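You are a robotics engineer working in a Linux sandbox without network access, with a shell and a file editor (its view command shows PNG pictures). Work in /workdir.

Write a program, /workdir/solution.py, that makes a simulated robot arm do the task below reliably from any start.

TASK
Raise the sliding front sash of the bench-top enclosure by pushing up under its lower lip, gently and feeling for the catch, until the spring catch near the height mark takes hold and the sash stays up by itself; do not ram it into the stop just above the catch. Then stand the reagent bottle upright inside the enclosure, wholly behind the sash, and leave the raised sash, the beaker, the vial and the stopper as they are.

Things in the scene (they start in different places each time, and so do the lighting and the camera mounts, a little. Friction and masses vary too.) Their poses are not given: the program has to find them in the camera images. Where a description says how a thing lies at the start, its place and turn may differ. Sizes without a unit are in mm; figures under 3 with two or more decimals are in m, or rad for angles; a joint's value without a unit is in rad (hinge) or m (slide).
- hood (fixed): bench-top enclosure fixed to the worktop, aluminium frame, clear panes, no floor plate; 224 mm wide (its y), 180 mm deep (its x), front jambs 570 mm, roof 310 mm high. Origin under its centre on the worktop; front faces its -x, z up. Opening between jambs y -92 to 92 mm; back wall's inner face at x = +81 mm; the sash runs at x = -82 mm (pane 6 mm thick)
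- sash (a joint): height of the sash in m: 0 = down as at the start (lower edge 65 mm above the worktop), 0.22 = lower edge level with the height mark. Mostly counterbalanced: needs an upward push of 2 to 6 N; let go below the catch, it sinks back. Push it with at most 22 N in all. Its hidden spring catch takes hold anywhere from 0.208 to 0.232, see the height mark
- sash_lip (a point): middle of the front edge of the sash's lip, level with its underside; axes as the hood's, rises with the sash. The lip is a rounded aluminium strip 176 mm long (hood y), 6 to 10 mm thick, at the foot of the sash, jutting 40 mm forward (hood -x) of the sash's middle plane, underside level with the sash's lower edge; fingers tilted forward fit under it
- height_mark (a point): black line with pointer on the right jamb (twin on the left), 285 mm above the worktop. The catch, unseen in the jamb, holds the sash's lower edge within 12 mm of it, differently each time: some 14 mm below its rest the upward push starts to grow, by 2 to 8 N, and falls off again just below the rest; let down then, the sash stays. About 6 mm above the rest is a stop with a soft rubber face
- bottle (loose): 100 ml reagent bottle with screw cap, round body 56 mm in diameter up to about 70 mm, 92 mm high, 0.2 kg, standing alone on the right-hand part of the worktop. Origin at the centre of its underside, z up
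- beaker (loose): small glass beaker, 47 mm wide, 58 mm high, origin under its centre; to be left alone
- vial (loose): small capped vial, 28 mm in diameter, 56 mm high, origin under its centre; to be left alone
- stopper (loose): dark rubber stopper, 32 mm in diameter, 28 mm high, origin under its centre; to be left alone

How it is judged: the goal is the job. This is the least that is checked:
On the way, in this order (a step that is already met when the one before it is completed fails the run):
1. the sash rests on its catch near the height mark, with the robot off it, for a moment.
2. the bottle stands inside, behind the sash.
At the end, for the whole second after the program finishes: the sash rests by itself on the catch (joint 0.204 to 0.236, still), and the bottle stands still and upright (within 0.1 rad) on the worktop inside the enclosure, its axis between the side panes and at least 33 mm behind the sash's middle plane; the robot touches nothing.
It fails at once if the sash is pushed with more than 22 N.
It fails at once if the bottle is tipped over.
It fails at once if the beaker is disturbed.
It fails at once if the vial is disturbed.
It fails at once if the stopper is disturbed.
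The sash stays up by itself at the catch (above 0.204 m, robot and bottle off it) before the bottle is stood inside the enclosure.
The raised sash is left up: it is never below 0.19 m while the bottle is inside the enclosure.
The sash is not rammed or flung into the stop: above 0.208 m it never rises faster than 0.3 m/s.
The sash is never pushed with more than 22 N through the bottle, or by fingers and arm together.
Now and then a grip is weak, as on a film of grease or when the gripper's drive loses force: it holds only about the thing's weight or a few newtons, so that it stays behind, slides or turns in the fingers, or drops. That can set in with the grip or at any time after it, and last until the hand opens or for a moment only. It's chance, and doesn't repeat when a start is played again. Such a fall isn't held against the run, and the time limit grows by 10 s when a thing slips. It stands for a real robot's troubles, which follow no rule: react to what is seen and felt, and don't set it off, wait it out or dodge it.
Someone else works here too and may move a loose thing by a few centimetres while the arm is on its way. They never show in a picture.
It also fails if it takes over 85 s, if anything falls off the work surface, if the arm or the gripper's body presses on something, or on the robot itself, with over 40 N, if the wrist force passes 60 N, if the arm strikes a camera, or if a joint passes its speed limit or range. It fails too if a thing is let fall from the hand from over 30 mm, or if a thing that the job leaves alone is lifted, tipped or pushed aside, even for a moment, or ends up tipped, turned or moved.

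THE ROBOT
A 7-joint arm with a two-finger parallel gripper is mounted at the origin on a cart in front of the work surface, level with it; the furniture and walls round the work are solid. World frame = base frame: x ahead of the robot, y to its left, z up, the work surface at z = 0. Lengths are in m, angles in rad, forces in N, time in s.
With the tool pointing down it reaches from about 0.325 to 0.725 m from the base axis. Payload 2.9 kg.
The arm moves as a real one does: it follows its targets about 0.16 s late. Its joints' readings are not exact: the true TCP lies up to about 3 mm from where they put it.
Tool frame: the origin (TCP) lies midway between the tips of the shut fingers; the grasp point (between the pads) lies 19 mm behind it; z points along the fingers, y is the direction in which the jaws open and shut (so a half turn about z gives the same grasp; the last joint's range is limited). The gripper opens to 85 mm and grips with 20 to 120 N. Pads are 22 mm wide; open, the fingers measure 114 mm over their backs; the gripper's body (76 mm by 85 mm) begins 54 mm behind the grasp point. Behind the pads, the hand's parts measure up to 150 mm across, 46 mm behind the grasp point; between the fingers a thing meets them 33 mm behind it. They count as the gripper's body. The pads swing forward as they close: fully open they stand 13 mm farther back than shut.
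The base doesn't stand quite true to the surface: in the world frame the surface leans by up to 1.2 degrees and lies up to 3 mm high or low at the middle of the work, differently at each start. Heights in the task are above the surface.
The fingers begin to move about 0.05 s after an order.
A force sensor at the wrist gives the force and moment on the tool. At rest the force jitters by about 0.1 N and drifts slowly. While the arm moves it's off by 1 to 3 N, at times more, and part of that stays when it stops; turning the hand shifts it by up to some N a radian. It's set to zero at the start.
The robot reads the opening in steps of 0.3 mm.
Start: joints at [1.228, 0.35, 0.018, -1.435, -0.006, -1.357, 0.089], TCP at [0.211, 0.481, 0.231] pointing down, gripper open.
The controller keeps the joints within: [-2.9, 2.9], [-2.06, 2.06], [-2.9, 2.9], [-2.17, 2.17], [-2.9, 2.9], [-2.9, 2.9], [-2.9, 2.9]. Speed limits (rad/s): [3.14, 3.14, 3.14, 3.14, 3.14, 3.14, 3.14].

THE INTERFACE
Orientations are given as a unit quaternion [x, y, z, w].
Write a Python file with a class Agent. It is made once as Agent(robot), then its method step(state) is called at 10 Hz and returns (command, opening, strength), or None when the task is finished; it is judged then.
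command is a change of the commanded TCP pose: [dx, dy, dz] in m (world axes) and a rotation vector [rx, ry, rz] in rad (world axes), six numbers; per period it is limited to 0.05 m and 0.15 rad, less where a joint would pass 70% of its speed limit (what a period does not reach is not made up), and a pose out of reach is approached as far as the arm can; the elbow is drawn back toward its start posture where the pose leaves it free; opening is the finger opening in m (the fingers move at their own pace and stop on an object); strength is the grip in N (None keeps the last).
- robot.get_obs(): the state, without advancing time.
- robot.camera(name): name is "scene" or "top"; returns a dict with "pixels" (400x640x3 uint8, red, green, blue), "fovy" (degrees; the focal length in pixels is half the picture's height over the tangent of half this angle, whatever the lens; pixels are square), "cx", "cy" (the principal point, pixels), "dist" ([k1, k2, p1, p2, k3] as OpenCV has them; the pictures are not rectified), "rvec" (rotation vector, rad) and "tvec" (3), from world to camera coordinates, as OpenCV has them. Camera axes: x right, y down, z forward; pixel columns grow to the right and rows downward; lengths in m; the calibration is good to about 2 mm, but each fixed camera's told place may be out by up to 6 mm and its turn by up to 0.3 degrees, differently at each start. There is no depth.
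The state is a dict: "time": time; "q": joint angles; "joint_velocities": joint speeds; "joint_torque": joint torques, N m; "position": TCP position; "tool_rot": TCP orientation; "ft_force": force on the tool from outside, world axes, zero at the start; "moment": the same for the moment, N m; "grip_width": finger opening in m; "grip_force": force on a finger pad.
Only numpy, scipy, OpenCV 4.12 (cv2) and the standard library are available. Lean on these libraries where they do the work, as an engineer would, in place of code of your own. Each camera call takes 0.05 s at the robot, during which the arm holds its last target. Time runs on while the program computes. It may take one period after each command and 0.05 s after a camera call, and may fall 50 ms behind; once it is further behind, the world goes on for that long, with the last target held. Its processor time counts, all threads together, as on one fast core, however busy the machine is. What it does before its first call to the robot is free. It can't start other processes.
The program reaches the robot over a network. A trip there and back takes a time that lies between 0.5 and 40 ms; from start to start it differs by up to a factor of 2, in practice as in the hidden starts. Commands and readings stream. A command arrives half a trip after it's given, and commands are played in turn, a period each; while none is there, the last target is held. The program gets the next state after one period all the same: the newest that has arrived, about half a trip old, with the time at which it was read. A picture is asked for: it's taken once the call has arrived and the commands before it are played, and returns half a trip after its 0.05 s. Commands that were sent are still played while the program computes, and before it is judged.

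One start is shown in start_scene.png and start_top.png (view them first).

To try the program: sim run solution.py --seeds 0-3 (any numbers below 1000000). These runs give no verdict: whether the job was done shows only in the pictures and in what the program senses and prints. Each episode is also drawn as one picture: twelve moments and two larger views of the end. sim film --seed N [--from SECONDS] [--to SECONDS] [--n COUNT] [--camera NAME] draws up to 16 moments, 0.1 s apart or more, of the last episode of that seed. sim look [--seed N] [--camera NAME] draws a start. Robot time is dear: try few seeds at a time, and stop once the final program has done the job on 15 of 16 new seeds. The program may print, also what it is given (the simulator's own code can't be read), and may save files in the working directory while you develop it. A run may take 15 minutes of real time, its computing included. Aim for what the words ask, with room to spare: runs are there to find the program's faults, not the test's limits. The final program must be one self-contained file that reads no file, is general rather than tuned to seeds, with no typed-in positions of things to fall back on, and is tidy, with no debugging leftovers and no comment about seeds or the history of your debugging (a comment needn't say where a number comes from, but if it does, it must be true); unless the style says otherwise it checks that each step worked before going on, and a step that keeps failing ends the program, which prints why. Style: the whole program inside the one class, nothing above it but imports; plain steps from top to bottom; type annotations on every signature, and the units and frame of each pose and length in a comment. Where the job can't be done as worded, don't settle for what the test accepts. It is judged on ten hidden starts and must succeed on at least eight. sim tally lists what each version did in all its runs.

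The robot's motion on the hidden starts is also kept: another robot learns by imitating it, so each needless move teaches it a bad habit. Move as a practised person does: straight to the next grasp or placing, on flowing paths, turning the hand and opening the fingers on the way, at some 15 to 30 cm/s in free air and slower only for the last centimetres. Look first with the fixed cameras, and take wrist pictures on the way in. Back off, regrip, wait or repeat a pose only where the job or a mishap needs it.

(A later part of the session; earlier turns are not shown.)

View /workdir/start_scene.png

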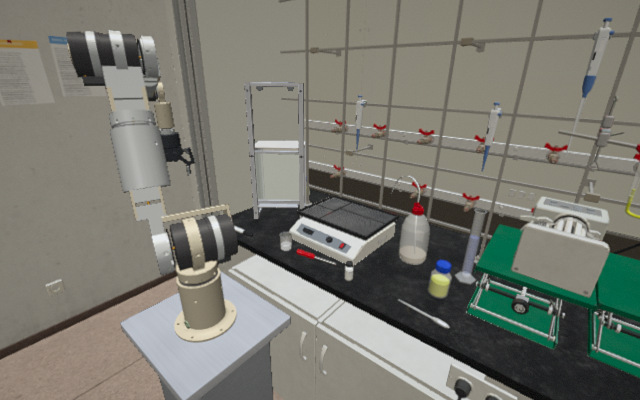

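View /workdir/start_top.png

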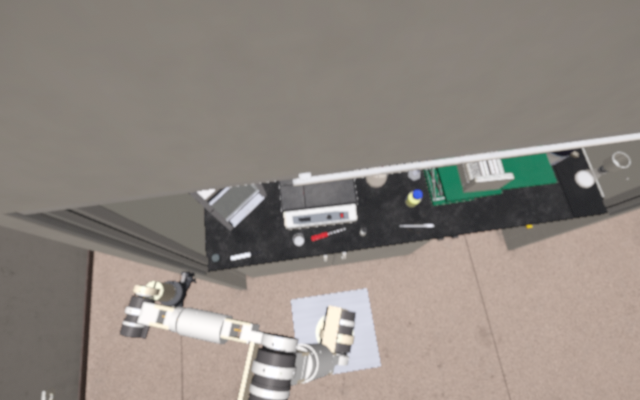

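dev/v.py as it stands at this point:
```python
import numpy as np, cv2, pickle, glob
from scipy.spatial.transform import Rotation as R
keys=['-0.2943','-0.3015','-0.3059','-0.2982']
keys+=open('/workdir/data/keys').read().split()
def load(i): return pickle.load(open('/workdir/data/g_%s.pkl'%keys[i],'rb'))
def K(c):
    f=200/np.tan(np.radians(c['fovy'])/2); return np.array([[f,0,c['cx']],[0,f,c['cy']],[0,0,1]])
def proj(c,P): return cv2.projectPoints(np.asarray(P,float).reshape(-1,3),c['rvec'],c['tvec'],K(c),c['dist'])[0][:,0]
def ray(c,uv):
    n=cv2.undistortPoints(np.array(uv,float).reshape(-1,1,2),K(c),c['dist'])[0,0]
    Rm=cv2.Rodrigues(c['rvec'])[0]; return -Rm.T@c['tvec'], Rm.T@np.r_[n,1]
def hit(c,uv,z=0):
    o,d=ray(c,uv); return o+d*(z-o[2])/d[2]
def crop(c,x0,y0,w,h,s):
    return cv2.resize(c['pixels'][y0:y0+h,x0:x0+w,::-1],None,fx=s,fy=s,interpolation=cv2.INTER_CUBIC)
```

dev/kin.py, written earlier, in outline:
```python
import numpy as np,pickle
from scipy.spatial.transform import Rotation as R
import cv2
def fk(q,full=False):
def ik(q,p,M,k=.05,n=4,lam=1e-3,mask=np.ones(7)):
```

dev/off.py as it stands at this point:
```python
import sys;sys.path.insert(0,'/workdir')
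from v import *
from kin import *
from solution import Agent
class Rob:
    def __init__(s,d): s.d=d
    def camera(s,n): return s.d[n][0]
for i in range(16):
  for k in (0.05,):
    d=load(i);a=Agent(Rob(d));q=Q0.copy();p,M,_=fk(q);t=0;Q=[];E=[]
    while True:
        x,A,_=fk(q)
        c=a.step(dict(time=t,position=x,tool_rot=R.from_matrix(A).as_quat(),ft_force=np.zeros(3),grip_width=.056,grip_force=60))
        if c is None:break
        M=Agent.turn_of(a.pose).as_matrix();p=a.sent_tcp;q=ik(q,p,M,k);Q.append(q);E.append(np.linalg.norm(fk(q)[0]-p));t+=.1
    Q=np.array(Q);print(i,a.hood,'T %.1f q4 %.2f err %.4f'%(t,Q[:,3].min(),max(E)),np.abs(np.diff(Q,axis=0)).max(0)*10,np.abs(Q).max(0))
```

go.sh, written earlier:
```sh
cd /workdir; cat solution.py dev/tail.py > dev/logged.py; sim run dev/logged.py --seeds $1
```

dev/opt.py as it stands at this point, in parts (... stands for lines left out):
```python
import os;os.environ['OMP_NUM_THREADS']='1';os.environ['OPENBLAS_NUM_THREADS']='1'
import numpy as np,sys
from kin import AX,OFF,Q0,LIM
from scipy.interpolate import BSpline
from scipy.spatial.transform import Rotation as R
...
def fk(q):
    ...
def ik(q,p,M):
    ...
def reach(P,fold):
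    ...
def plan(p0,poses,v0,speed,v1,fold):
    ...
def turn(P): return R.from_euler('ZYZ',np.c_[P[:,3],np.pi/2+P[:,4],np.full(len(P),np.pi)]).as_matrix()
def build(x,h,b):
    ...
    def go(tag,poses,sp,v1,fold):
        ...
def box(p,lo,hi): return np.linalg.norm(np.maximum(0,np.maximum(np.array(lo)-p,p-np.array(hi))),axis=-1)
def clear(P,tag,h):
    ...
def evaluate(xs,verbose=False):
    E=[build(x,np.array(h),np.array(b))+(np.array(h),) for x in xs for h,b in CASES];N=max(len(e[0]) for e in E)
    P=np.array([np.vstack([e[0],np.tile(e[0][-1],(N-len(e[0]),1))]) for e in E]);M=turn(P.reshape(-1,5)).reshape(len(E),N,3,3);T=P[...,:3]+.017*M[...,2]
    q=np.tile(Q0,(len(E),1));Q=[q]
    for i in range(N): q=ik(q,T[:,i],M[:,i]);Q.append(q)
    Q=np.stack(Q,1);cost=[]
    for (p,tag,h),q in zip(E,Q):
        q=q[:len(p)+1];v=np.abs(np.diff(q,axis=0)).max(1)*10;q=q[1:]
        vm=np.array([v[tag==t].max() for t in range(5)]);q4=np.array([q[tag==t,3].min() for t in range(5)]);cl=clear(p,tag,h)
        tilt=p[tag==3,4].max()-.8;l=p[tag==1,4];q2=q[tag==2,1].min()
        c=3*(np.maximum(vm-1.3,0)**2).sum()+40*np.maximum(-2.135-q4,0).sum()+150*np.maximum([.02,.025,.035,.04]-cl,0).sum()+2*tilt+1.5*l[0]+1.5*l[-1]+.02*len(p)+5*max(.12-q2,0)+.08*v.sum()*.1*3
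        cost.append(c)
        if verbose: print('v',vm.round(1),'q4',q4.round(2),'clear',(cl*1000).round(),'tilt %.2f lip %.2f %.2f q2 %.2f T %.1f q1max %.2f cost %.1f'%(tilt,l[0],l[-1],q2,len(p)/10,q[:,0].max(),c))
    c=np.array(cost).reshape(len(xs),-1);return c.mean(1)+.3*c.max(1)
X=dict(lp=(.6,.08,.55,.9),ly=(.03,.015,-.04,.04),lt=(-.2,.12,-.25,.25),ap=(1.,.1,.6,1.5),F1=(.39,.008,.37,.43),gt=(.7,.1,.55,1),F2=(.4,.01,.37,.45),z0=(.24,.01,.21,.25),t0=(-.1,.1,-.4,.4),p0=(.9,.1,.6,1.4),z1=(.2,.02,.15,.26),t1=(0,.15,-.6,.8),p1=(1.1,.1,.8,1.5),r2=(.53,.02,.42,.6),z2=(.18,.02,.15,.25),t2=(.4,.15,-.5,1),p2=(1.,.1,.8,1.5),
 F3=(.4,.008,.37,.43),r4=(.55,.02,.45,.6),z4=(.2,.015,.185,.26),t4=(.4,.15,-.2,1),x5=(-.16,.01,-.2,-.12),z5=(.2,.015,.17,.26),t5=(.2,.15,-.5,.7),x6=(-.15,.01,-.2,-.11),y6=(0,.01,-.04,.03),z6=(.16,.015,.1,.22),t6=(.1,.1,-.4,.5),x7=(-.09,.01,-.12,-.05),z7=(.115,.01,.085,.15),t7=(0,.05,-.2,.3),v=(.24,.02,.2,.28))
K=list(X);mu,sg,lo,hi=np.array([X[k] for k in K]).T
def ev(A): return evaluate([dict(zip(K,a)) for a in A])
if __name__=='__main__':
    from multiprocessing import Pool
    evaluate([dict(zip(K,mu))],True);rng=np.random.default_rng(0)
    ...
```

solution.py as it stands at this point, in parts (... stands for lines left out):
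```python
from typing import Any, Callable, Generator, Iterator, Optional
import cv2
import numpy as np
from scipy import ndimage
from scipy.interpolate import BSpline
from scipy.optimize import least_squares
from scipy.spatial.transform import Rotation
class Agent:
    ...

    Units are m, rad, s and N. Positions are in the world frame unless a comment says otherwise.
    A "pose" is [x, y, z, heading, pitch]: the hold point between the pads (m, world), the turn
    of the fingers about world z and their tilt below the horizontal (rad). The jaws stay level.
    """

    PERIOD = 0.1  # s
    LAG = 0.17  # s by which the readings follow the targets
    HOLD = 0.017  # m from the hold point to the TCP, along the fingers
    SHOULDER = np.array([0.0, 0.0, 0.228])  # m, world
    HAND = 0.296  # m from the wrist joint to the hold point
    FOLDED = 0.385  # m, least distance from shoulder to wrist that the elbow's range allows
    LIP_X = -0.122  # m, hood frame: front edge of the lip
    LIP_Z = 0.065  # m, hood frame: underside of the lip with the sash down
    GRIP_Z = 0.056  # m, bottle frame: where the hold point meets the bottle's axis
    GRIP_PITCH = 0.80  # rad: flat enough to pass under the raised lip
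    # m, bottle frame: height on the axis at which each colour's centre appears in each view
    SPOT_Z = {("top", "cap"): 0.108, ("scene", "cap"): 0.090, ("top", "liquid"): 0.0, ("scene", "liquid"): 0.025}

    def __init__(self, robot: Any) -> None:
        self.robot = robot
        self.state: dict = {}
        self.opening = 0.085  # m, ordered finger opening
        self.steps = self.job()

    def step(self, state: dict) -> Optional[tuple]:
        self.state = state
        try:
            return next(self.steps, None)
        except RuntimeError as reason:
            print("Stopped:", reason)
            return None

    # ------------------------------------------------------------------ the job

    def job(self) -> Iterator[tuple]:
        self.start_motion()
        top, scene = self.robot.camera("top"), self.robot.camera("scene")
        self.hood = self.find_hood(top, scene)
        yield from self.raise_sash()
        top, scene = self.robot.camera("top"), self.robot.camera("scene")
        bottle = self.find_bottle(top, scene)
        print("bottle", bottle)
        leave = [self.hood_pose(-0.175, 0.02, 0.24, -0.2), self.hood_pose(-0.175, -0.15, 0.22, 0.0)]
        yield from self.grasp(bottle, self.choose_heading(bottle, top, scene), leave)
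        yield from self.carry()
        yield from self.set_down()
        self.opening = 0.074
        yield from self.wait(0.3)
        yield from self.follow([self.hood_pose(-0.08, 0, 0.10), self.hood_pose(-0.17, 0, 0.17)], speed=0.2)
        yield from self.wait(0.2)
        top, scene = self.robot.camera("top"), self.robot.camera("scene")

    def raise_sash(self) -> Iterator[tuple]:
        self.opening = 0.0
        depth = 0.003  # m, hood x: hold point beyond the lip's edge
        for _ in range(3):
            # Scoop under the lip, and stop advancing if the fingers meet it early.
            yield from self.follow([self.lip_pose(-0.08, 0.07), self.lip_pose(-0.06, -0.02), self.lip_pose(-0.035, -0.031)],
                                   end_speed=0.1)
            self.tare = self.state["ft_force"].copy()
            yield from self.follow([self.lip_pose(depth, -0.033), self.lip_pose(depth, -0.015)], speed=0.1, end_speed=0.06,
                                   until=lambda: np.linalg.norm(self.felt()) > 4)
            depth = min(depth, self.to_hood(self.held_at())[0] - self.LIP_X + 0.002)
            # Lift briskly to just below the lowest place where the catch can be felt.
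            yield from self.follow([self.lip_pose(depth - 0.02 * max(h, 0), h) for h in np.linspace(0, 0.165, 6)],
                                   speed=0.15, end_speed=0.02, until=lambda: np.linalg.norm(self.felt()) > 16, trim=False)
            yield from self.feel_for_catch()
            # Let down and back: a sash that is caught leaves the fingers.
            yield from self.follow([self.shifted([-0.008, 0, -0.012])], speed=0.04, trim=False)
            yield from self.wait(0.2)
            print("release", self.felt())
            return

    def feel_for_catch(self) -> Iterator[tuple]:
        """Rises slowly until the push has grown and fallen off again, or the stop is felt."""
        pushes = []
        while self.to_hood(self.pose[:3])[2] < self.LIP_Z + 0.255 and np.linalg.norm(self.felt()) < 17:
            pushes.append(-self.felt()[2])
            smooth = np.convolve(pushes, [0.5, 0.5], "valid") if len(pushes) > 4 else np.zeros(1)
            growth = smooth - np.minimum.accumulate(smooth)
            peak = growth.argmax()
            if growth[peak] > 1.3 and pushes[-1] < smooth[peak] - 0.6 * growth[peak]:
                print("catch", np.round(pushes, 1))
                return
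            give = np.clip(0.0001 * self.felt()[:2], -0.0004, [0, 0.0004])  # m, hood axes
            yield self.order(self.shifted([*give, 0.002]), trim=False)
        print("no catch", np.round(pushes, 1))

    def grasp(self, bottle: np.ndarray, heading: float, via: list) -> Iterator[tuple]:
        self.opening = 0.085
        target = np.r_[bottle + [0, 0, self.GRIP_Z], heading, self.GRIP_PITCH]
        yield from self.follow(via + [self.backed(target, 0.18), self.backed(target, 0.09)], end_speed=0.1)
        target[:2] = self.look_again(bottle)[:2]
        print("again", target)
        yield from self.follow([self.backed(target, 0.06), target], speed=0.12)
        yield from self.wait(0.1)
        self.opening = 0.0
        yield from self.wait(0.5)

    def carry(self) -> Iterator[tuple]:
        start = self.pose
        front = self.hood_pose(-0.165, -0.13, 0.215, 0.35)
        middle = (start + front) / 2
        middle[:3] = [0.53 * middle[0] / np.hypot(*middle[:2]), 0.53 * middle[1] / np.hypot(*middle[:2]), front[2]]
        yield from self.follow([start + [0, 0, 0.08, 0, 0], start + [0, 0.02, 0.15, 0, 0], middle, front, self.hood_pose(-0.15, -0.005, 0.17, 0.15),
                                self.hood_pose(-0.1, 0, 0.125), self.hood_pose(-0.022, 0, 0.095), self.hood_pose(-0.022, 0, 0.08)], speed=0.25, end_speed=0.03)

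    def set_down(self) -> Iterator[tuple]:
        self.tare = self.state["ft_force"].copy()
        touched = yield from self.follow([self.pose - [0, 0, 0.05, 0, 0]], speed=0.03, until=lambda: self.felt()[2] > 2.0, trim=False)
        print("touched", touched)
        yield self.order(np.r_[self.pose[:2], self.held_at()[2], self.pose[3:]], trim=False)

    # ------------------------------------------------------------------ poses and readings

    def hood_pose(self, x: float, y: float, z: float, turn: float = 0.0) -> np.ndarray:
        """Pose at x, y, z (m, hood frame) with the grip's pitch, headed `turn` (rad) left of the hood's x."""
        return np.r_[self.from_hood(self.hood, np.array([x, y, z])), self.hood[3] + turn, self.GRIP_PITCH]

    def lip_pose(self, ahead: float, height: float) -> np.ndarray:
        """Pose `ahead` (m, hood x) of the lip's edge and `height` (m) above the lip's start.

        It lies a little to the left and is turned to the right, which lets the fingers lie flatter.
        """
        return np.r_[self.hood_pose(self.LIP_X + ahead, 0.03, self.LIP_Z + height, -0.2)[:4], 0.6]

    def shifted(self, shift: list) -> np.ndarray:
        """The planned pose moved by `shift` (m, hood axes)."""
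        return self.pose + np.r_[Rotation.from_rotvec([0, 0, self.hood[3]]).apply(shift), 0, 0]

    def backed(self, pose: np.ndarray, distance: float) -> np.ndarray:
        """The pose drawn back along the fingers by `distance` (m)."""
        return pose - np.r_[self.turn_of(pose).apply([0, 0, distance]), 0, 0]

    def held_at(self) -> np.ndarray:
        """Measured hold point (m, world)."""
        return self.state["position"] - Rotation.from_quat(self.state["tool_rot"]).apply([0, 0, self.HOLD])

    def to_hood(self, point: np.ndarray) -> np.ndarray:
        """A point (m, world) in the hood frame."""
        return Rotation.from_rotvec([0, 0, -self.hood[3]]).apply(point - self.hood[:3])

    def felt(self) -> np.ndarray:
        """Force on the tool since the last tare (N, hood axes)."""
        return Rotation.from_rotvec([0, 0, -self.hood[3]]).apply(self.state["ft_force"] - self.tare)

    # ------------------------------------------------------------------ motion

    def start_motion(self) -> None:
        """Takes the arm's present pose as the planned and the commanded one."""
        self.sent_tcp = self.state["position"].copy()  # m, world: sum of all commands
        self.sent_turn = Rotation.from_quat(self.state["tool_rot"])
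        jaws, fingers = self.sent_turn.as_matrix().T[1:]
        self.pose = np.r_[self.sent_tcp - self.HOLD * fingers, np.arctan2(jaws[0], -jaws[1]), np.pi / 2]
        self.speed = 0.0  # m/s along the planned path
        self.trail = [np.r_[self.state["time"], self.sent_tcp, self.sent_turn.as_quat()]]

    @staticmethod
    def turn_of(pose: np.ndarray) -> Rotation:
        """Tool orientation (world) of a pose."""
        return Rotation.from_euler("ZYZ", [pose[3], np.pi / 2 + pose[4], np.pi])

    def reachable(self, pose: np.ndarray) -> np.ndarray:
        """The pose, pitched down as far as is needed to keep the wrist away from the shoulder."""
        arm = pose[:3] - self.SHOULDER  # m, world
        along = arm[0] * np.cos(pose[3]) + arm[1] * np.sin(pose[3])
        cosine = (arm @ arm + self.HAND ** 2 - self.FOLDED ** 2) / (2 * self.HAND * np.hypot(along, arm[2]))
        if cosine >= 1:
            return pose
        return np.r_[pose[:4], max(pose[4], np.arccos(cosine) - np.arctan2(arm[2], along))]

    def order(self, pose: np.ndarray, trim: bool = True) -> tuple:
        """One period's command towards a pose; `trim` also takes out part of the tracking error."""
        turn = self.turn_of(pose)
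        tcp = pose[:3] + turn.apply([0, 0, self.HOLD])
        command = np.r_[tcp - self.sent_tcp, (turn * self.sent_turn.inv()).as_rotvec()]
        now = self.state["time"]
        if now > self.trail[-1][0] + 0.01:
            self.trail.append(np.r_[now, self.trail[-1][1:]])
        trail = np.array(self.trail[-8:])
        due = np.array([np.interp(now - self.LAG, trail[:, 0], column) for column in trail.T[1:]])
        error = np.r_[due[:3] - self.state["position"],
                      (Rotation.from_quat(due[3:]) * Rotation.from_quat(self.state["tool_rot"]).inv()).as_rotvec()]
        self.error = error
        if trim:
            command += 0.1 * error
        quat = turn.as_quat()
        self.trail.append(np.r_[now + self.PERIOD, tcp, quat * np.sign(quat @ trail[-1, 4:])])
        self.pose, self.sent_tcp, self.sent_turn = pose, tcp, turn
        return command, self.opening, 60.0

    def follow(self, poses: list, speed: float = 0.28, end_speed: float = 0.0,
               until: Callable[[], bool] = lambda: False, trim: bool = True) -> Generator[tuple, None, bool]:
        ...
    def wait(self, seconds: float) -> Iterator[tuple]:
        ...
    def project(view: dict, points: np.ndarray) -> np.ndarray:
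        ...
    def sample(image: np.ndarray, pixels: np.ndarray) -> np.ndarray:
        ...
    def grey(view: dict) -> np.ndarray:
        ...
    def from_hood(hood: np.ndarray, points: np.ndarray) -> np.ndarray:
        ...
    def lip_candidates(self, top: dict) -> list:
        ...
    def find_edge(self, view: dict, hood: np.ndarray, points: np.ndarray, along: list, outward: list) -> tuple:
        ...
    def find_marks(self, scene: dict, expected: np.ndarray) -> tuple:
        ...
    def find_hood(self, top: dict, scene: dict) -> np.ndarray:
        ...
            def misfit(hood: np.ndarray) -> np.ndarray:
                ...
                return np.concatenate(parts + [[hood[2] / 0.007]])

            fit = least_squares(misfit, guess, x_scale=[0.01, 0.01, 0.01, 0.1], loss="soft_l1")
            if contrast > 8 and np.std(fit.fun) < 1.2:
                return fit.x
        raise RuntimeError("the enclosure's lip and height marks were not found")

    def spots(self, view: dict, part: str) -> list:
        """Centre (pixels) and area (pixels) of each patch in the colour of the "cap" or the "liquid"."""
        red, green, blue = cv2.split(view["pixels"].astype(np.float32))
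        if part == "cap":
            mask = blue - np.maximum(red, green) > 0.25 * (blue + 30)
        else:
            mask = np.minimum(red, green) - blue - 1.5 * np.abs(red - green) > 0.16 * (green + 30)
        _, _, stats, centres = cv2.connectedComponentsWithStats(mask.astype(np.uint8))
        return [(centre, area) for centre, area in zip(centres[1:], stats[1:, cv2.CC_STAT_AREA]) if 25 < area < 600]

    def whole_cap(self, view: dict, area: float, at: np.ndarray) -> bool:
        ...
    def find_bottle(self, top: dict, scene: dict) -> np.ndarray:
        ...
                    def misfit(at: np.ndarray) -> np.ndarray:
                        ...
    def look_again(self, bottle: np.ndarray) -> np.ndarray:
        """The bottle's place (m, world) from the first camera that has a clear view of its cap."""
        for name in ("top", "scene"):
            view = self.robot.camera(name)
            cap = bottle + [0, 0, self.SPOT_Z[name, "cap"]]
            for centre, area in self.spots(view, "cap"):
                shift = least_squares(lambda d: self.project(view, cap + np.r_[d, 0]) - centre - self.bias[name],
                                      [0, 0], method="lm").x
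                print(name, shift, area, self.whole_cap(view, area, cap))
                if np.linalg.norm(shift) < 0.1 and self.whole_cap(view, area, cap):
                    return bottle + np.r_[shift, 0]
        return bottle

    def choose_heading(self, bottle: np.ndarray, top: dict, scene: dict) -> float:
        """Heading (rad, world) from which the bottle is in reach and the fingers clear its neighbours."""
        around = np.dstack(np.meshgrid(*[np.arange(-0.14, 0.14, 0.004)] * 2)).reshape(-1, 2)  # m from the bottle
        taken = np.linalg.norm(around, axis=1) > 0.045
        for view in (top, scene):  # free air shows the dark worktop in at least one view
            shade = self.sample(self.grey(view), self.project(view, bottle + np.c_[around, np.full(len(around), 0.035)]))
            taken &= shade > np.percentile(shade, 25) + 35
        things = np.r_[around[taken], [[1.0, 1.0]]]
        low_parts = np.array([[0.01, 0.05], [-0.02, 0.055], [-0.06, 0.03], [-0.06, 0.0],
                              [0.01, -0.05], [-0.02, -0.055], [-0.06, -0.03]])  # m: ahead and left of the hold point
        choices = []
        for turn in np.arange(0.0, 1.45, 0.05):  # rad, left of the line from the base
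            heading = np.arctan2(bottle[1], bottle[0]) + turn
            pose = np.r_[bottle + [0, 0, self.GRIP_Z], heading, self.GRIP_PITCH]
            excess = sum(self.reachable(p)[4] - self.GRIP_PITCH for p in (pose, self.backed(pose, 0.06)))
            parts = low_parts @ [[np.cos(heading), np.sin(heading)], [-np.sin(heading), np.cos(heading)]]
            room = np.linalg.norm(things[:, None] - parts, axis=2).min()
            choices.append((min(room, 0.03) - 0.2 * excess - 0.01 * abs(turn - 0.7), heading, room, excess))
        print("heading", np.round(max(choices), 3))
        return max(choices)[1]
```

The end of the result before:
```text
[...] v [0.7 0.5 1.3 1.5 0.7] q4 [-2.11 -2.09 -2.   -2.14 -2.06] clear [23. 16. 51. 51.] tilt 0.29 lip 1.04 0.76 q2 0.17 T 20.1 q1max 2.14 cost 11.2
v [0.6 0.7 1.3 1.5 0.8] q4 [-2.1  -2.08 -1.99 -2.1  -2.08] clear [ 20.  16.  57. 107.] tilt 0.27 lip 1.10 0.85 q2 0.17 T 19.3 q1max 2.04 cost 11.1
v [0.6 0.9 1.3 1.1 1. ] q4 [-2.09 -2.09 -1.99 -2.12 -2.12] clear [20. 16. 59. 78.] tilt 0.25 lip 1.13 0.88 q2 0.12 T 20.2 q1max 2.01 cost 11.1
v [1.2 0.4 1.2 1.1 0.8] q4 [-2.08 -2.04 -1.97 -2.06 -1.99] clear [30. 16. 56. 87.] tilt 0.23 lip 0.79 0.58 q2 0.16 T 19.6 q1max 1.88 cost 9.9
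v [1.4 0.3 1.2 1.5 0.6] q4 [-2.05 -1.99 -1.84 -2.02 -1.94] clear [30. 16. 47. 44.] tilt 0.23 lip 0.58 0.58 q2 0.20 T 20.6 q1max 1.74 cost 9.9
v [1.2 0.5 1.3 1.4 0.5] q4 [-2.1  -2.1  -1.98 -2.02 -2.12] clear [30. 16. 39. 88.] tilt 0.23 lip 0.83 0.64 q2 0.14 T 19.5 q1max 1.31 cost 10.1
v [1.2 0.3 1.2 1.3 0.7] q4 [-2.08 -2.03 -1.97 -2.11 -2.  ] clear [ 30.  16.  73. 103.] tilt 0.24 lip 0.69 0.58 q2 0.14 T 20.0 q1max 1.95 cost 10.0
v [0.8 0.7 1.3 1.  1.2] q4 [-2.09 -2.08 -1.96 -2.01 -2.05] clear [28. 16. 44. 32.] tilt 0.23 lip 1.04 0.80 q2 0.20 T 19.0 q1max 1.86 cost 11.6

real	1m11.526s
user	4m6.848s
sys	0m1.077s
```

```bash
cd /workdir/dev; sed -i 's/+2\*tilt+/+5*tilt+/; s/\[.02,.025,.035,.04\]-cl/[.02,.016,.035,.04]-cl/; s/range(45)/range(80)/; s/vm-1.3,0/vm-1.4,0/; s/gt=(.7,.1,.55,1)/gt=(.7,.01,.69,.71)/' opt.py; time python3 opt.py | tail -10
```

```text
70 [13.053 13.063 13.066]
{'lp': 0.558, 'ly': 0.02, 'lt': -0.229, 'ap': 1.405, 'F1': 0.381, 'gt': 0.691, 'F2': 0.405, 'z0': 0.213, 't0': -0.151, 'p0': 0.899, 'z1': 0.243, 't1': -0.111, 'p1': 1.31, 'r2': 0.477, 'z2': 0.235, 't2': 0.621, 'p2': 1.206, 'F3': 0.408, 'r4': 0.454, 'z4': 0.257, 't4': 0.212, 'x5': -0.189, 'z5': 0.242, 't5': 0.647, 'x6': -0.115, 'y6': 0.026, 'z6': 0.114, 't6': 0.498, 'x7': -0.054, 'z7': 0.088, 't7': 0.068, 'v': 0.225}
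v [1.  0.4 1.4 1.6 0.8] q4 [-2.13 -2.1  -2.02 -2.14 -2.02] clear [22. 16. 70. 51.] tilt 0.26 lip 0.97 0.69 q2 0.13 T 20.3 q1max 2.17 cost 10.5
v [0.9 0.6 1.4 1.6 0.9] q4 [-2.12 -2.1  -2.   -2.09 -2.06] clear [ 21.  16.  52. 107.] tilt 0.22 lip 1.06 0.80 q2 0.16 T 19.6 q1max 2.09 cost 10.4
v [0.8 0.9 1.4 1.  1.4] q4 [-2.12 -2.1  -2.   -2.11 -2.11] clear [20. 16. 54. 78.] tilt 0.20 lip 1.10 0.85 q2 0.13 T 20.4 q1max 2.11 cost 10.4
v [1.3 0.3 1.4 1.5 0.7] q4 [-2.09 -2.05 -1.95 -2.08 -1.93] clear [29. 16. 54. 87.] tilt 0.15 lip 0.70 0.56 q2 0.17 T 19.6 q1max 1.90 cost 9.0
v [1.5 0.3 1.2 1.4 0.6] q4 [-2.06 -1.97 -1.85 -2.04 -1.94] clear [29. 16. 67. 44.] tilt 0.15 lip 0.56 0.56 q2 0.20 T 20.5 q1max 1.77 cost 8.8
v [1.4 0.5 1.4 1.6 0.5] q4 [-2.12 -2.11 -1.97 -2.05 -2.04] clear [29. 16. 35. 88.] tilt 0.15 lip 0.81 0.61 q2 0.16 T 19.6 q1max 1.45 cost 9.2
v [1.4 0.4 1.3 1.4 0.7] q4 [-2.09 -2.03 -1.93 -2.1  -1.94] clear [ 29.  16.  84. 105.] tilt 0.15 lip 0.56 0.56 q2 0.16 T 20.1 q1max 1.97 cost 9.0
v [1.  0.6 1.3 1.4 1.4] q4 [-2.11 -2.09 -1.98 -2.02 -2.01] clear [29. 16. 44. 34.] tilt 0.15 lip 1.00 0.77 q2 0.19 T 19.2 q1max 1.94 cost 10.5

real	2m10.452s
user	7m7.651s
sys	0m2.093s
```

```bash
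cd /workdir/dev; sed -i 's/r4=(.55,.02,.45,.6),z4=(.2,.015,.185,.26)/r4=(.55,.01,.53,.6),z4=(.2,.005,.19,.205)/; s/z5=(.2,.015,.17,.26)/z5=(.2,.01,.17,.21)/; s/range(80)/range(60)/; s/t4=(.4,.15/t4=(.6,.15/; s/t5=(.2,.15,-.5,.7)/t5=(.6,.15,-.5,.9)/; s/t6=(.1,.1,-.4,.5)/t6=(.45,.1,-.4,.6)/;s/+5\*tilt+/+3*tilt+/' opt.py; time python3 opt.py | tail -10
```

```text
50 [14.923 14.937 14.957]
{'lp': 0.563, 'ly': 0.017, 'lt': -0.215, 'ap': 1.396, 'F1': 0.384, 'gt': 0.698, 'F2': 0.399, 'z0': 0.217, 't0': -0.071, 'p0': 1.042, 'z1': 0.24, 't1': -0.165, 'p1': 1.325, 'r2': 0.512, 'z2': 0.223, 't2': 0.543, 'p2': 1.11, 'F3': 0.404, 'r4': 0.531, 'z4': 0.192, 't4': 0.121, 'x5': -0.16, 'z5': 0.209, 't5': 0.286, 'x6': -0.134, 'y6': 0.028, 'z6': 0.143, 't6': 0.571, 'x7': -0.056, 'z7': 0.089, 't7': 0.078, 'v': 0.237}
v [0.9 0.5 1.4 1.6 0.8] q4 [-2.12 -2.09 -2.02 -2.14 -2.02] clear [21. 16. 40. 18.] tilt 0.29 lip 1.00 0.72 q2 0.15 T 20.0 q1max 2.17 cost 13.2
v [0.8 0.7 1.4 1.7 0.9] q4 [-2.11 -2.09 -2.   -2.11 -2.06] clear [23. 16. 40. 70.] tilt 0.22 lip 1.08 0.82 q2 0.14 T 19.4 q1max 2.07 cost 10.0
v [0.8 1.  1.4 1.  1.3] q4 [-2.11 -2.1  -2.   -2.11 -2.11] clear [24. 16. 40. 36.] tilt 0.18 lip 1.11 0.86 q2 0.10 T 20.1 q1max 2.08 cost 10.5
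v [1.3 0.3 1.3 1.5 0.7] q4 [-2.09 -2.04 -1.95 -2.08 -1.95] clear [29. 16. 40. 51.] tilt 0.11 lip 0.74 0.56 q2 0.19 T 19.5 q1max 1.89 cost 8.5
v [1.5 0.3 1.1 1.3 0.6] q4 [-2.06 -1.98 -1.85 -2.06 -1.95] clear [29. 16. 40.  5.] tilt 0.09 lip 0.56 0.56 q2 0.23 T 20.3 q1max 1.76 cost 13.6
v [1.3 0.5 1.3 1.6 0.5] q4 [-2.11 -2.11 -1.96 -2.05 -2.07] clear [29. 16. 33. 56.] tilt 0.09 lip 0.82 0.62 q2 0.19 T 19.4 q1max 1.39 cost 8.9
v [1.4 0.4 1.3 1.5 0.7] q4 [-2.09 -2.03 -1.93 -2.12 -1.96] clear [29. 16. 40. 63.] tilt 0.12 lip 0.61 0.56 q2 0.18 T 20.1 q1max 1.97 cost 8.6
v [1.  0.7 1.2 1.4 1.4] q4 [-2.1  -2.09 -1.98 -2.03 -2.01] clear [29. 16. 37. 14.] tilt 0.09 lip 1.02 0.78 q2 0.17 T 18.9 q1max 1.91 cost 12.8

real	1m39.607s
user	5m22.355s
sys	0m1.415s
```

```bash
cd /workdir; python3 - <<'E'
s=open('solution.py').read()
a=s.index("    def job(self)"); b=s.index("    # ------------------------------------------------------------------ poses and readings")
s=s[:a]+'''    def job(self) -> Iterator[tuple]:
        self.start_motion()
        top, scene = self.robot.camera("top"), self.robot.camera("scene")
        self.hood = self.find_hood(top, scene)
        lip_shade = self.lip_shade(scene)
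        print("DBG start", self.find_bottle(top, scene).round(3))

        # 1. Raise the sash onto its catch.
        for depth in (0.003, 0.013, 0.020):  # m, hood x: hold point beyond the lip's edge
            yield from self.lift_sash(depth)
            yield from self.latch_sash()
            top, scene = self.robot.camera("top"), self.robot.camera("scene")
            print("DBG shade", lip_shade, self.lip_shade(scene))
            if self.lip_shade(scene) < 0.7 * lip_shade:
                break
        else:
            raise RuntimeError("the sash keeps slipping off the fingers")

        # 2. Fetch the bottle and stand it inside.
        via = [self.hood_pose(-0.175, 0.02, 0.217, -0.07, 1.04), self.hood_pose(-0.175, -0.14, 0.24, -0.16, 1.32),
               self.swung_pose(0.5, -0.15, 0.223, 0.54, 1.11)]
        for _ in range(4):
            bottle = self.find_bottle(top, scene)
            print("DBG bottle", bottle.round(3))
            if (yield from self.grasp(bottle, self.choose_heading(bottle, top, scene), via)):
                if (yield from self.carry()):
                    break
            print("DBG LOST", self.state["time"])
            yield from self.wait(1.0)
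            self.opening = 0.085
            yield from self.wait(0.3)
            yield from self.follow([self.backed(self.pose, 0.08)])
            top, scene = self.robot.camera("top"), self.robot.camera("scene")
            return
        yield from self.set_down()

        # 3. Let go, draw the hand out and check.
        self.opening = 0.074
        yield from self.wait(0.2)
        yield from self.follow([self.hood_pose(-0.08, 0, 0.10), self.hood_pose(-0.16, 0, 0.16)], speed=0.2)
        top, scene = self.robot.camera("top"), self.robot.camera("scene")

    def lift_sash(self, depth: float) -> Iterator[tuple]:
        """Scoops the shut fingers `depth` (m, hood x) under the lip and lifts it to just below the catch."""
        self.opening = 0.0
        yield from self.follow([self.lip_pose(-0.08, 0.07, 1.35), self.lip_pose(-0.06, -0.02),
                                self.lip_pose(-0.035, -0.031)], end_speed=0.1)
        self.tare()
        yield from self.follow([self.lip_pose(depth, -0.033), self.lip_pose(depth, -0.018)], speed=0.1, end_speed=0.06,
                               until=lambda: np.linalg.norm(self.felt()) > 4)
        depth = min(depth, self.to_hood(self.pose[:3])[0] - self.LIP_X)  # no further if the lip came early
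        yield from self.follow([self.lip_pose(depth, 0.02)], speed=0.06, end_speed=0.06,
                               until=lambda: self.felt()[2] < -1.8, trim=False)
        start = np.clip(self.to_hood(self.held_at())[2] - self.LIP_Z, -0.025, 0.005)  # m above the lip's start
        print("DBG contact", round(start, 4), round(depth, 4), self.felt().round(1))
        rises = np.linspace(0.05, 0.175, 5)  # m of sash travel; drawing back a little keeps the fingers from wedging
        if (yield from self.follow([self.lip_pose(depth - 0.02 * rise, start + rise) for rise in rises], speed=0.15,
                                   end_speed=0.02, until=lambda: np.linalg.norm(self.felt()) > 16, trim=False)):
            raise RuntimeError("the sash sticks below the catch")

    def latch_sash(self) -> Iterator[tuple]:
        """Feels the sash over its catch and lets it down; a caught sash leaves the fingers."""
        for _ in range(3):
            weight = yield from self.feel_for_catch()
            yield from self.follow([self.shifted([-0.007, 0, -0.012])], speed=0.05, trim=False)
            yield from self.wait(0.3)
            print("DBG release", weight, self.felt().round(1))
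            if -self.felt()[2] < max(1.2, 0.5 * weight):
                return
            yield from self.follow([self.shifted([0.005, 0, 0.004])], speed=0.03, trim=False)
        raise RuntimeError("the catch does not take hold")

    def feel_for_catch(self) -> Generator[tuple, None, float]:
        """Rises slowly until the push has grown and fallen off, or the stop is met. Returns the sash's weight (N)."""
        pushes = [-self.felt()[2]] * 2  # N
        beyond = 0  # periods since the push fell off
        while beyond < 2 and self.to_hood(self.pose[:3])[2] < self.LIP_Z + 0.26:
            force = self.felt()
            pushes.append(-force[2])
            smooth = np.convolve(pushes, [0.5, 0.5], "valid")
            growth = smooth - np.minimum.accumulate(smooth)
            peak = growth.argmax()
            if beyond or (growth[peak] > 1.5 and smooth[-1] < smooth[peak] - 0.6 * growth[peak]):
                beyond += 1
            spare = 20.0 - np.linalg.norm(force)  # N
            if spare < 0:
                break
            give = np.clip(0.0001 * force[:2], -0.0004, [0, 0.0004])  # m, hood axes: yield to sideways force
            rise = 0.001 if beyond else np.clip(0.00015 * spare, 0.0004, 0.002)  # m
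            yield self.order(self.shifted([*give, rise]), trim=False)
        print("DBG catch", beyond, " ".join("%.1f" % p for p in pushes), self.to_hood(self.held_at()).round(4))
        return float(np.percentile(pushes, 25))

    def grasp(self, bottle: np.ndarray, heading: float, via: list) -> Generator[tuple, None, bool]:
        """Takes the bottle (m, world) by its body, looking again on the way in. True if it is in the hand."""
        self.opening = 0.085
        target = np.r_[bottle + [0, 0, self.GRIP_Z], heading, self.GRIP_PITCH]
        yield from self.follow(via + [self.backed(target, 0.16), self.backed(target, 0.10)], end_speed=0.1)
        target[:2] = self.look_again(bottle)[:2]
        yield from self.follow([self.backed(target, 0.09), self.backed(target, 0.04), target], speed=0.14)
        yield from self.wait(0.1)
        self.opening = 0.0
        yield from self.wait(0.4)
        return self.holding()

    def holding(self) -> bool:
        """Whether the fingers stand as far apart as the bottle's body is wide."""
        return 0.047 < self.state["grip_width"] < 0.062

    def carry(self) -> Generator[tuple, None, bool]:
        """Carries the bottle over the bench and in under the lip. False if it slips on the way."""
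        start = self.pose
        reach, bearing = np.hypot(*start[:2]), np.arctan2(start[1], start[0])
        slipped = yield from self.follow(
            [start + [0, 0, 0.07, 0, 0], self.swung_pose(min(reach, 0.55), bearing, 0.195, start[3] - bearing),
             self.swung_pose(0.53, -0.1, 0.195, 0.15), self.hood_pose(-0.16, -0.14, 0.21, 0.3),
             self.hood_pose(-0.134, 0.025, 0.143, 0.55), self.hood_pose(-0.056, 0, 0.09, 0.08),
             self.hood_pose(-0.022, 0, 0.09), self.hood_pose(-0.022, 0, 0.08)],
            speed=0.24, end_speed=0.03, until=lambda: not self.holding())
        return not slipped

    def set_down(self) -> Iterator[tuple]:
        """Lowers the bottle until the worktop takes its weight."""
        self.tare()
        if not (yield from self.follow([self.shifted([0, 0, -0.05])], speed=0.03, until=lambda: self.felt()[2] > 2.0)):
            raise RuntimeError("the bottle did not meet the worktop")
        print("DBG down", self.to_hood(self.held_at()).round(4))
        yield self.order(np.r_[self.pose[:2], self.held_at()[2], self.pose[3:]], trim=False)

'''+s[b:]
a=s.index("    def hood_pose("); b=s.index("    def shifted(")
s=s[:a]+'''    def hood_pose(self, x: float, y: float, z: float, turn: float = 0.0, pitch: float = GRIP_PITCH) -> np.ndarray:
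        """Pose at x, y, z (m, hood frame), headed `turn` (rad) left of the hood's x."""
        return self.reachable(np.r_[self.from_hood(self.hood, np.array([x, y, z])), self.hood[3] + turn, pitch])

    def swung_pose(self, reach: float, bearing: float, z: float, turn: float, pitch: float = GRIP_PITCH) -> np.ndarray:
        """Pose at a reach (m), bearing (rad) and height (m) from the base, headed `turn` (rad) left of the bearing."""
        return self.reachable(np.array([reach * np.cos(bearing), reach * np.sin(bearing), z, bearing + turn, pitch]))

    def lip_pose(self, ahead: float, height: float, pitch: float = 0.58) -> np.ndarray:
        """Pose `ahead` (m, hood x) of the lip's edge and `height` (m) above the lip's start.

        It lies a little to the left, turned to the right, with the arm folded up: so the fingers lie flattest.
        """
        at = self.from_hood(self.hood, np.array([self.LIP_X + ahead, 0.02, self.LIP_Z + height]))
        return self.reachable(np.r_[at, self.hood[3] - 0.21, pitch], fold=0.385)

'''+s[b:]
s=s.replace('''    def felt(self)''','''    def tare(self) -> None:
        self.zero = np.median(self.forces[-3:], axis=0)

    def felt(self)''').replace('- self.tare)','- self.zero)')
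s=s.replace("        self.state = state\n","        self.state = state\n        self.forces.append(state[\"ft_force\"])\n")
s=s.replace("        self.state: dict = {}\n","        self.state: dict = {}\n        self.forces: list = []  # N, world axes: all wrist readings so far\n")
s=s.replace("    FOLDED = 0.385  # m, least distance from shoulder to wrist that the elbow's range allows\n","").replace("    LAG = 0.17  # s by which the readings follow the targets\n","")
s=s.replace('''    def reachable(self, pose: np.ndarray) -> np.ndarray:
        """The pose, pitched down as far as is needed to keep the wrist away from the shoulder."""''','''    def reachable(self, pose: np.ndarray, fold: float = 0.403) -> np.ndarray:
        """The pose, pitched down as needed to keep the wrist `fold` (m) from the shoulder: the elbow's range ends there."""''').replace("self.FOLDED","fold")
a=s.index("    def order("); b=s.index("    def wait(")
s=s[:a]+'''    def tracking_error(self) -> np.ndarray:
        """Target less reading (m, rad, world axes), for the likely lag that explains the reading best."""
        trail = np.array(self.trail[-8:])
        times = self.state["time"] - np.linspace(0.11, 0.2, 7)
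        due = np.array([np.interp(times, trail[:, 0], column) for column in trail.T[1:]]).T
        turns = Rotation.from_quat(due[:, 3:]) * Rotation.from_quat(self.state["tool_rot"]).inv()
        errors = np.c_[due[:, :3] - self.state["position"], turns.as_rotvec()]
        return errors[np.linalg.norm(errors[:, :3], axis=1).argmin()]

    def order(self, pose: np.ndarray, trim: bool = True) -> tuple:
        """One period's command to a pose; `trim` also takes out part of the tracking error, for free air only."""
        turn = self.turn_of(pose)
        tcp = pose[:3] + turn.apply([0, 0, self.HOLD])
        command = np.r_[tcp - self.sent_tcp, (turn * self.sent_turn.inv()).as_rotvec()]
        now = self.state["time"]
        if now > self.trail[-1][0] + 0.01:
            self.trail.append(np.r_[now, self.trail[-1][1:]])
        self.error = self.tracking_error()
        if trim:
            command += 0.12 * self.error
        quat = turn.as_quat()
        self.trail.append(np.r_[now + self.PERIOD, tcp, np.copysign(1, quat @ self.trail[-1][4:]) * quat])
        self.pose, self.sent_tcp, self.sent_turn = pose, tcp, turn
        return command, self.opening, 60.0

    def follow(self, poses: list, speed: float = 0.28, end_speed: float = 0.0,
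               until: Callable[[], bool] = lambda: False, trim: bool = True) -> Generator[tuple, None, bool]:
        """Moves on a smooth curve past the poses to the last (speeds in m/s). True if `until` ended it early."""
        corners = np.array([self.pose] + poses)
        degree = min(2, len(poses))
        knots = np.r_[[0] * degree, np.linspace(0, 1, len(corners) - degree + 1), [1] * degree]
        path = BSpline(knots, corners, degree)(np.linspace(0, 1, 120))
        moves = np.diff(path, axis=0) * [1, 1, 1, 0.25, 0.25]  # m; a turn of 1 rad counts as 0.25 m
        lengths = np.linalg.norm(moves, axis=1) + 1e-9
        along = np.r_[0, np.cumsum(lengths)]
        bend = np.linalg.norm(np.diff(moves / lengths[:, None], axis=0), axis=1) / lengths[1:]  # 1/m
        accel = 0.5  # m/s^2
        limits = np.r_[min(self.speed, speed), np.minimum(speed, np.sqrt(accel / (bend + 1e-6))), end_speed]
        speeds = np.sqrt(np.min(limits ** 2 + 2 * accel * np.abs(along[:, None] - along), axis=1))
        times = np.r_[0, np.cumsum(2 * lengths / (speeds[1:] + speeds[:-1]))]
        tick = times[-1] / max(1, round(times[-1] / self.PERIOD))  # s of the plan per period
        t = 0.0
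        while t < times[-1] - 1e-6:
            if until():
                return True
            t += tick * (0.4 if np.linalg.norm(self.error[:3]) > 0.012 else 1)  # let a lagging arm catch up
            self.speed = np.interp(t, times, speeds)
            yield self.order(np.array([np.interp(t, times, column) for column in path.T]), trim)
        return False

'''+s[b:]
s=s.replace("        self.speed = 0.0  # m/s along the planned path\n","        self.speed = 0.0  # m/s along the planned path\n        self.error = np.zeros(6)  # m, rad, world axes: latest tracking error\n")
s=s.replace('''    def spots(''','''    def lip_shade(self, scene: dict) -> float:
        """Grey level where the lip lies with the sash down: bright until the sash is raised."""
        points = np.linspace([-0.112, -0.065, 0.07], [-0.112, -0.005, 0.07], 7)  # m, hood frame
        return float(np.median(self.sample(self.grey(scene), self.project(scene, self.from_hood(self.hood, points)))))

    def spots(''')
s=s.replace('print(name, shift,','print("DBG again", name, shift.round(4),').replace('print("heading"','print("DBG heading"')
s=s.replace("for p in (pose, self.backed(pose, 0.06)))","for p in (pose, self.backed(pose, 0.1)))")
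open('solution.py','w').write(s)
E
cat > dev/off.py <<'E'
import sys;sys.path.insert(0,'/workdir')
from v import *
from kin import *
import solution
from solution import Agent
solution.print=lambda *a:None
W=np.array([0,1.274,.144,0,.63,1.054,.011])
class Rob:
    def __init__(s,d): s.d=d
    def camera(s,n): return s.d[n][0]
class A(Agent):
    n=0
    def lip_shade(s,v): s.n+=1;return 100/s.n**3
for i in range(16):
    d=load(i);a=A(Rob(d));q=Q0.copy();t=0;Q=[];E=[];AT=[];H=[q,q]
    while True:
        x,M,_=fk((H[-2]+H[-3 if len(H)>2 else -2])/2);g=a.steps.gi_yieldfrom;at=g.gi_code.co_name if g else '';f=0
        if at:
            z=x[2]-a.hood[2]
            if at=='lift_sash' and a.to_hood(x)[0]>-.125 and z>.04:f=-4
            if at=='latch_sash' and g.gi_yieldfrom.gi_code.co_name=='feel_for_catch': f=-4-6*(.24<z<.25)
            if at=='set_down' and z<.045:f=5
        c=a.step(dict(time=t,position=x,tool_rot=R.from_matrix(M).as_quat(),ft_force=np.array([0,0,f]),grip_width=.053,grip_force=60))
        if c is None:break
        p,M,_=fk(q);n=ik(q,p+c[0][:3],R.from_rotvec(c[0][3:]).as_matrix()@M,.1,mask=W);q=q+(n-q)*min(1,.22/(np.abs(n-q).max()+1e-9));H.append(q)
        Q.append(q);E.append(np.linalg.norm(fk(q)[0]-a.sent_tcp));t+=.1;AT.append(at)
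    Q=np.array(Q);v=np.abs(np.diff(Q,axis=0)).max(1)*10;AT=np.array(AT)
    print(i,a.hood,'T %.1f err %.4f'%(t,max(E)),[(k,round(float(v[AT[1:]==k].max()),1),round(float(Q[AT==k,3].min()),2)) for k in('lift_sash','grasp','carry','follow')],np.abs(Q).max(0).round(1))
E
cd dev; python3 off.py
```

```text
0 [0.598 0.326 0.009 0.349] T 19.4 err 0.0013 [('lift_sash', 1.2, -2.09), ('grasp', 1.4, -1.98), ('carry', 1.4, -2.08), ('follow', 0.7, -1.95)] [1.9 0.9 1.3 2.1 1.3 1.3 2.2]
1 [0.592 0.374 0.002 0.665] T 19.7 err 0.0012 [('lift_sash', 1.2, -2.1), ('grasp', 1.3, -1.98), ('carry', 1.2, -2.03), ('follow', 0.8, -2.01)] [1.7 0.6 1.1 2.1 1.3 1.3 2. ]
2 [0.611 0.325 0.004 0.368] T 19.4 err 0.0013 [('lift_sash', 1.3, -2.09), ('grasp', 1.3, -1.97), ('carry', 1.3, -2.06), ('follow', 0.8, -1.94)] [1.9 0.9 1.3 2.1 1.3 1.3 2.1]
3 [0.56  0.326 0.    0.575] T 19.5 err 0.0012 [('lift_sash', 0.9, -2.1), ('grasp', 1.3, -2.01), ('carry', 1.1, -2.06), ('follow', 1.3, -2.01)] [1.9 0.6 1.2 2.1 1.3 1.3 1.9]
4 [0.603 0.345 0.004 0.37 ] T 19.8 err 0.0013 [('lift_sash', 1.3, -2.08), ('grasp', 1.2, -1.95), ('carry', 1.3, -2.07), ('follow', 0.7, -1.94)] [1.9 1.  1.3 2.1 1.3 1.3 2.1]
5 [0.614 0.357 0.005 0.435] T 20.1 err 0.0013 [('lift_sash', 1.4, -2.08), ('grasp', 1.3, -1.93), ('carry', 1.3, -2.07), ('follow', 0.8, -1.95)] [1.8 1.  1.2 2.1 1.3 1.3 2.2]
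6 [0.538 0.321 0.014 0.495] T 20.0 err 0.0012 [('lift_sash', 0.8, -2.11), ('grasp', 1.6, -2.03), ('carry', 1.3, -2.1), ('follow', 0.8, -2.04)] [2.1 0.6 1.4 2.1 1.3 1.3 2. ]
7 [0.598 0.364 0.01  0.421] T 19.9 err 0.0012 [('lift_sash', 1.3, -2.08), ('grasp', 1.1, -1.94), ('carry', 1.4, -2.07), ('follow', 0.8, -1.94)] [1.9 1.  1.3 2.1 1.3 1.3 2. ]
8 [0.581 0.368 0.002 0.634] T 19.7 err 0.0013 [('lift_sash', 1.2, -2.1), ('grasp', 1.3, -1.99), ('carry', 1.1, -2.06), ('follow', 1.0, -1.99)] [1.8 0.6 1.1 2.1 1.3 1.3 2.2]
9 [0.624 0.333 0.001 0.624] T 19.5 err 0.0014 [('lift_sash', 1.3, -2.1), ('grasp', 1.3, -1.98), ('carry', 1.4, -2.05), ('follow', 0.6, -2.03)] [1.5 0.6 1.  2.1 1.2 1.3 2.2]
10 [0.586 0.33  0.011 0.398] T 19.7 err 0.0013 [('lift_sash', 1.2, -2.1), ('grasp', 1.3, -2.0), ('carry', 1.3, -2.08), ('follow', 0.8, -1.96)] [2.  0.8 1.3 2.1 1.3 1.3 2.2]
11 [ 0.521  0.337 -0.006  0.368] T 20.0 err 0.0012 [('lift_sash', 0.8, -2.12), ('grasp', 1.5, -2.04), ('carry', 1.8, -2.17), ('follow', 0.8, -2.02)] [2.2 0.7 1.3 2.2 1.3 1.3 1.9]
12 [ 0.574  0.374 -0.002  0.415] T 19.6 err 0.0013 [('lift_sash', 1.2, -2.09), ('grasp', 1.4, -1.97), ('carry', 1.5, -2.09), ('follow', 0.7, -1.95)] [2.  1.  1.3 2.1 1.3 1.3 2.2]
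13 [0.628 0.368 0.002 0.436] T 20.4 err 0.0012 [('lift_sash', 1.5, -2.06), ('grasp', 1.1, -1.89), ('carry', 1.3, -2.07), ('follow', 0.7, -1.95)] [1.8 1.1 1.2 2.1 1.2 1.3 1.8]
14 [0.611 0.34  0.005 0.661] T 19.6 err 0.0013 [('lift_sash', 1.2, -2.1), ('grasp', 1.4, -1.99), ('carry', 1.4, -2.05), ('follow', 0.6, -2.05)] [1.6 0.6 1.  2.1 1.  1.4 2.2]
15 [0.607 0.365 0.    0.365] T 20.1 err 0.0014 [('lift_sash', 1.4, -2.07), ('grasp', 1.5, -1.94), ('carry', 1.5, -2.12), ('follow', 0.7, -1.94)] [1.9 1.2 1.2 2.1 1.1 1.3 2.3]
```

```bash
cd /workdir; sh dev/go.sh 11; sh dev/go.sh 13-15
```

```text
seed 11: ran (22.13 s, 0.07 s of it while the program computed)
  peaks (forces smoothed over 0.04 s; joint_speed as a share of its limit): {'wrist_N': 22.26, 'joint_speed': 0.43}
  printed:
    DBG start [ 0.517 -0.362  0.001]
    DBG contact 0.0022 0.003 [-2.1  0.6 -4.3]
    DBG catch 2 4.8 4.8 4.8 4.3 4.2 4.4 4.3 4.4 4.4 4.8 4.2 4.3 4.1 4.3 4.5 5.0 7.9 11.0 11.4 12.7 13.3 12.0 4.1 3.0 3.6 [-0.1265  0.02    0.2798]
    DBG release 4.3003568952347395 [ 0.   0.2 -0.3]
    DBG shade 161.189697265625 34.329200744628906
    DBG bottle [ 0.517 -0.362  0.002]
    DBG heading [0.03  0.089 0.042 0.   ]
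    DBG again top [-0.     -0.0004] 88 True
    DBG down [-0.02    0.0036  0.0618]
    KEY -0.28606
seed 11 drawn, picture: /workdir/pics/film_20_11.png
1 run
seed 13: ran (22.84 s, 0.07 s of it while the program computed)
  peaks (forces smoothed over 0.04 s; joint_speed as a share of its limit): {'wrist_N': 12.24, 'joint_speed': 0.43}; upsets: ['bottle was moved 32 mm at 11.2 s']
  printed:
    DBG start [ 0.547 -0.371 -0.001]
    DBG contact -0.0132 0.003 [-0.1 -1.5 -6.1]
    DBG catch 2 5.5 5.5 5.5 4.8 4.9 4.8 5.0 4.8 5.2 4.9 5.4 5.2 4.8 4.8 5.1 5.0 4.8 5.0 5.0 5.1 5.5 7.0 9.7 11.6 12.5 13.2 10.9 9.0 4.1 5.0 [-0.1215  0.02    0.2769]
    DBG release 4.93875837798592 [ 0.3 -0.1 -0.3]
    DBG shade 190.4759979248047 38.2681884765625
    DBG bottle [ 0.547 -0.371 -0.001]
    DBG heading [0.03  0.105 0.035 0.   ]
    DBG again top [-0.0152 -0.0262] 87 True
    DBG down [-0.0208 -0.0037  0.0567]
    KEY -0.30851
seed 14: ran (23.07 s, 0.12 s of it while the program computed)
  peaks (forces smoothed over 0.04 s; joint_speed as a share of its limit): {'wrist_N': 20.35, 'joint_speed': 0.49}
  printed:
    DBG start [ 0.437 -0.242  0.004]
    DBG contact -0.0158 0.003 [-0.8 -0.  -3.1]
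    DBG catch 2 5.1 5.1 5.1 4.9 4.5 4.7 4.9 5.0 4.9 5.1 4.8 4.9 4.9 4.5 4.8 4.7 4.7 4.8 5.0 4.7 5.0 5.2 5.0 4.8 5.1 4.7 5.4 7.7 9.6 11.8 12.8 13.3 11.5 5.0 4.0 5.2 [-0.1262  0.0221  0.2823]
    DBG release 4.800258170104003 [-0.3  0.  -0.2]
    DBG shade 187.3134307861328 67.0
    DBG bottle [ 0.437 -0.242  0.004]
    DBG heading [0.025 0.694 0.031 0.   ]
    DBG again top [ 0.0004 -0.0003] 83 True
    DBG down [-0.0201 -0.0003  0.0513]
    KEY -0.29879
seed 15: ran (22.55 s, 0.09 s of it while the program computed)
  peaks (forces smoothed over 0.04 s; joint_speed as a share of its limit): {'wrist_N': 18.33, 'joint_speed': 0.5}
  printed:
    DBG start [ 0.393 -0.24  -0.007]
    DBG contact -0.0059 0.003 [-0.4 -0.3 -5.5]
    DBG catch 2 4.8 4.8 4.8 3.6 4.4 4.5 4.3 4.5 4.8 4.7 4.5 4.5 4.7 4.6 4.2 4.1 4.6 4.7 4.4 4.5 4.7 4.3 6.3 9.7 11.6 12.0 13.1 12.4 7.3 3.7 4.8 [-0.1238  0.0197  0.2863]
    DBG release 4.422872356207402 [ 0.2 -0.4  0.5]
    DBG shade 191.45594787597656 44.708988189697266
    DBG bottle [ 0.393 -0.24  -0.007]
    DBG heading [0.026 0.552 0.041 0.   ]
    DBG again top [-0.0008  0.0004] 85 True
    DBG down [-0.0199 -0.0015  0.0585]
    KEY -0.30523
seed 13 drawn, picture: /workdir/pics/film_23_13.png
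seed 14 drawn, picture: /workdir/pics/film_23_14.png
seed 15 drawn, picture: /workdir/pics/film_23_15.png
3 run
```

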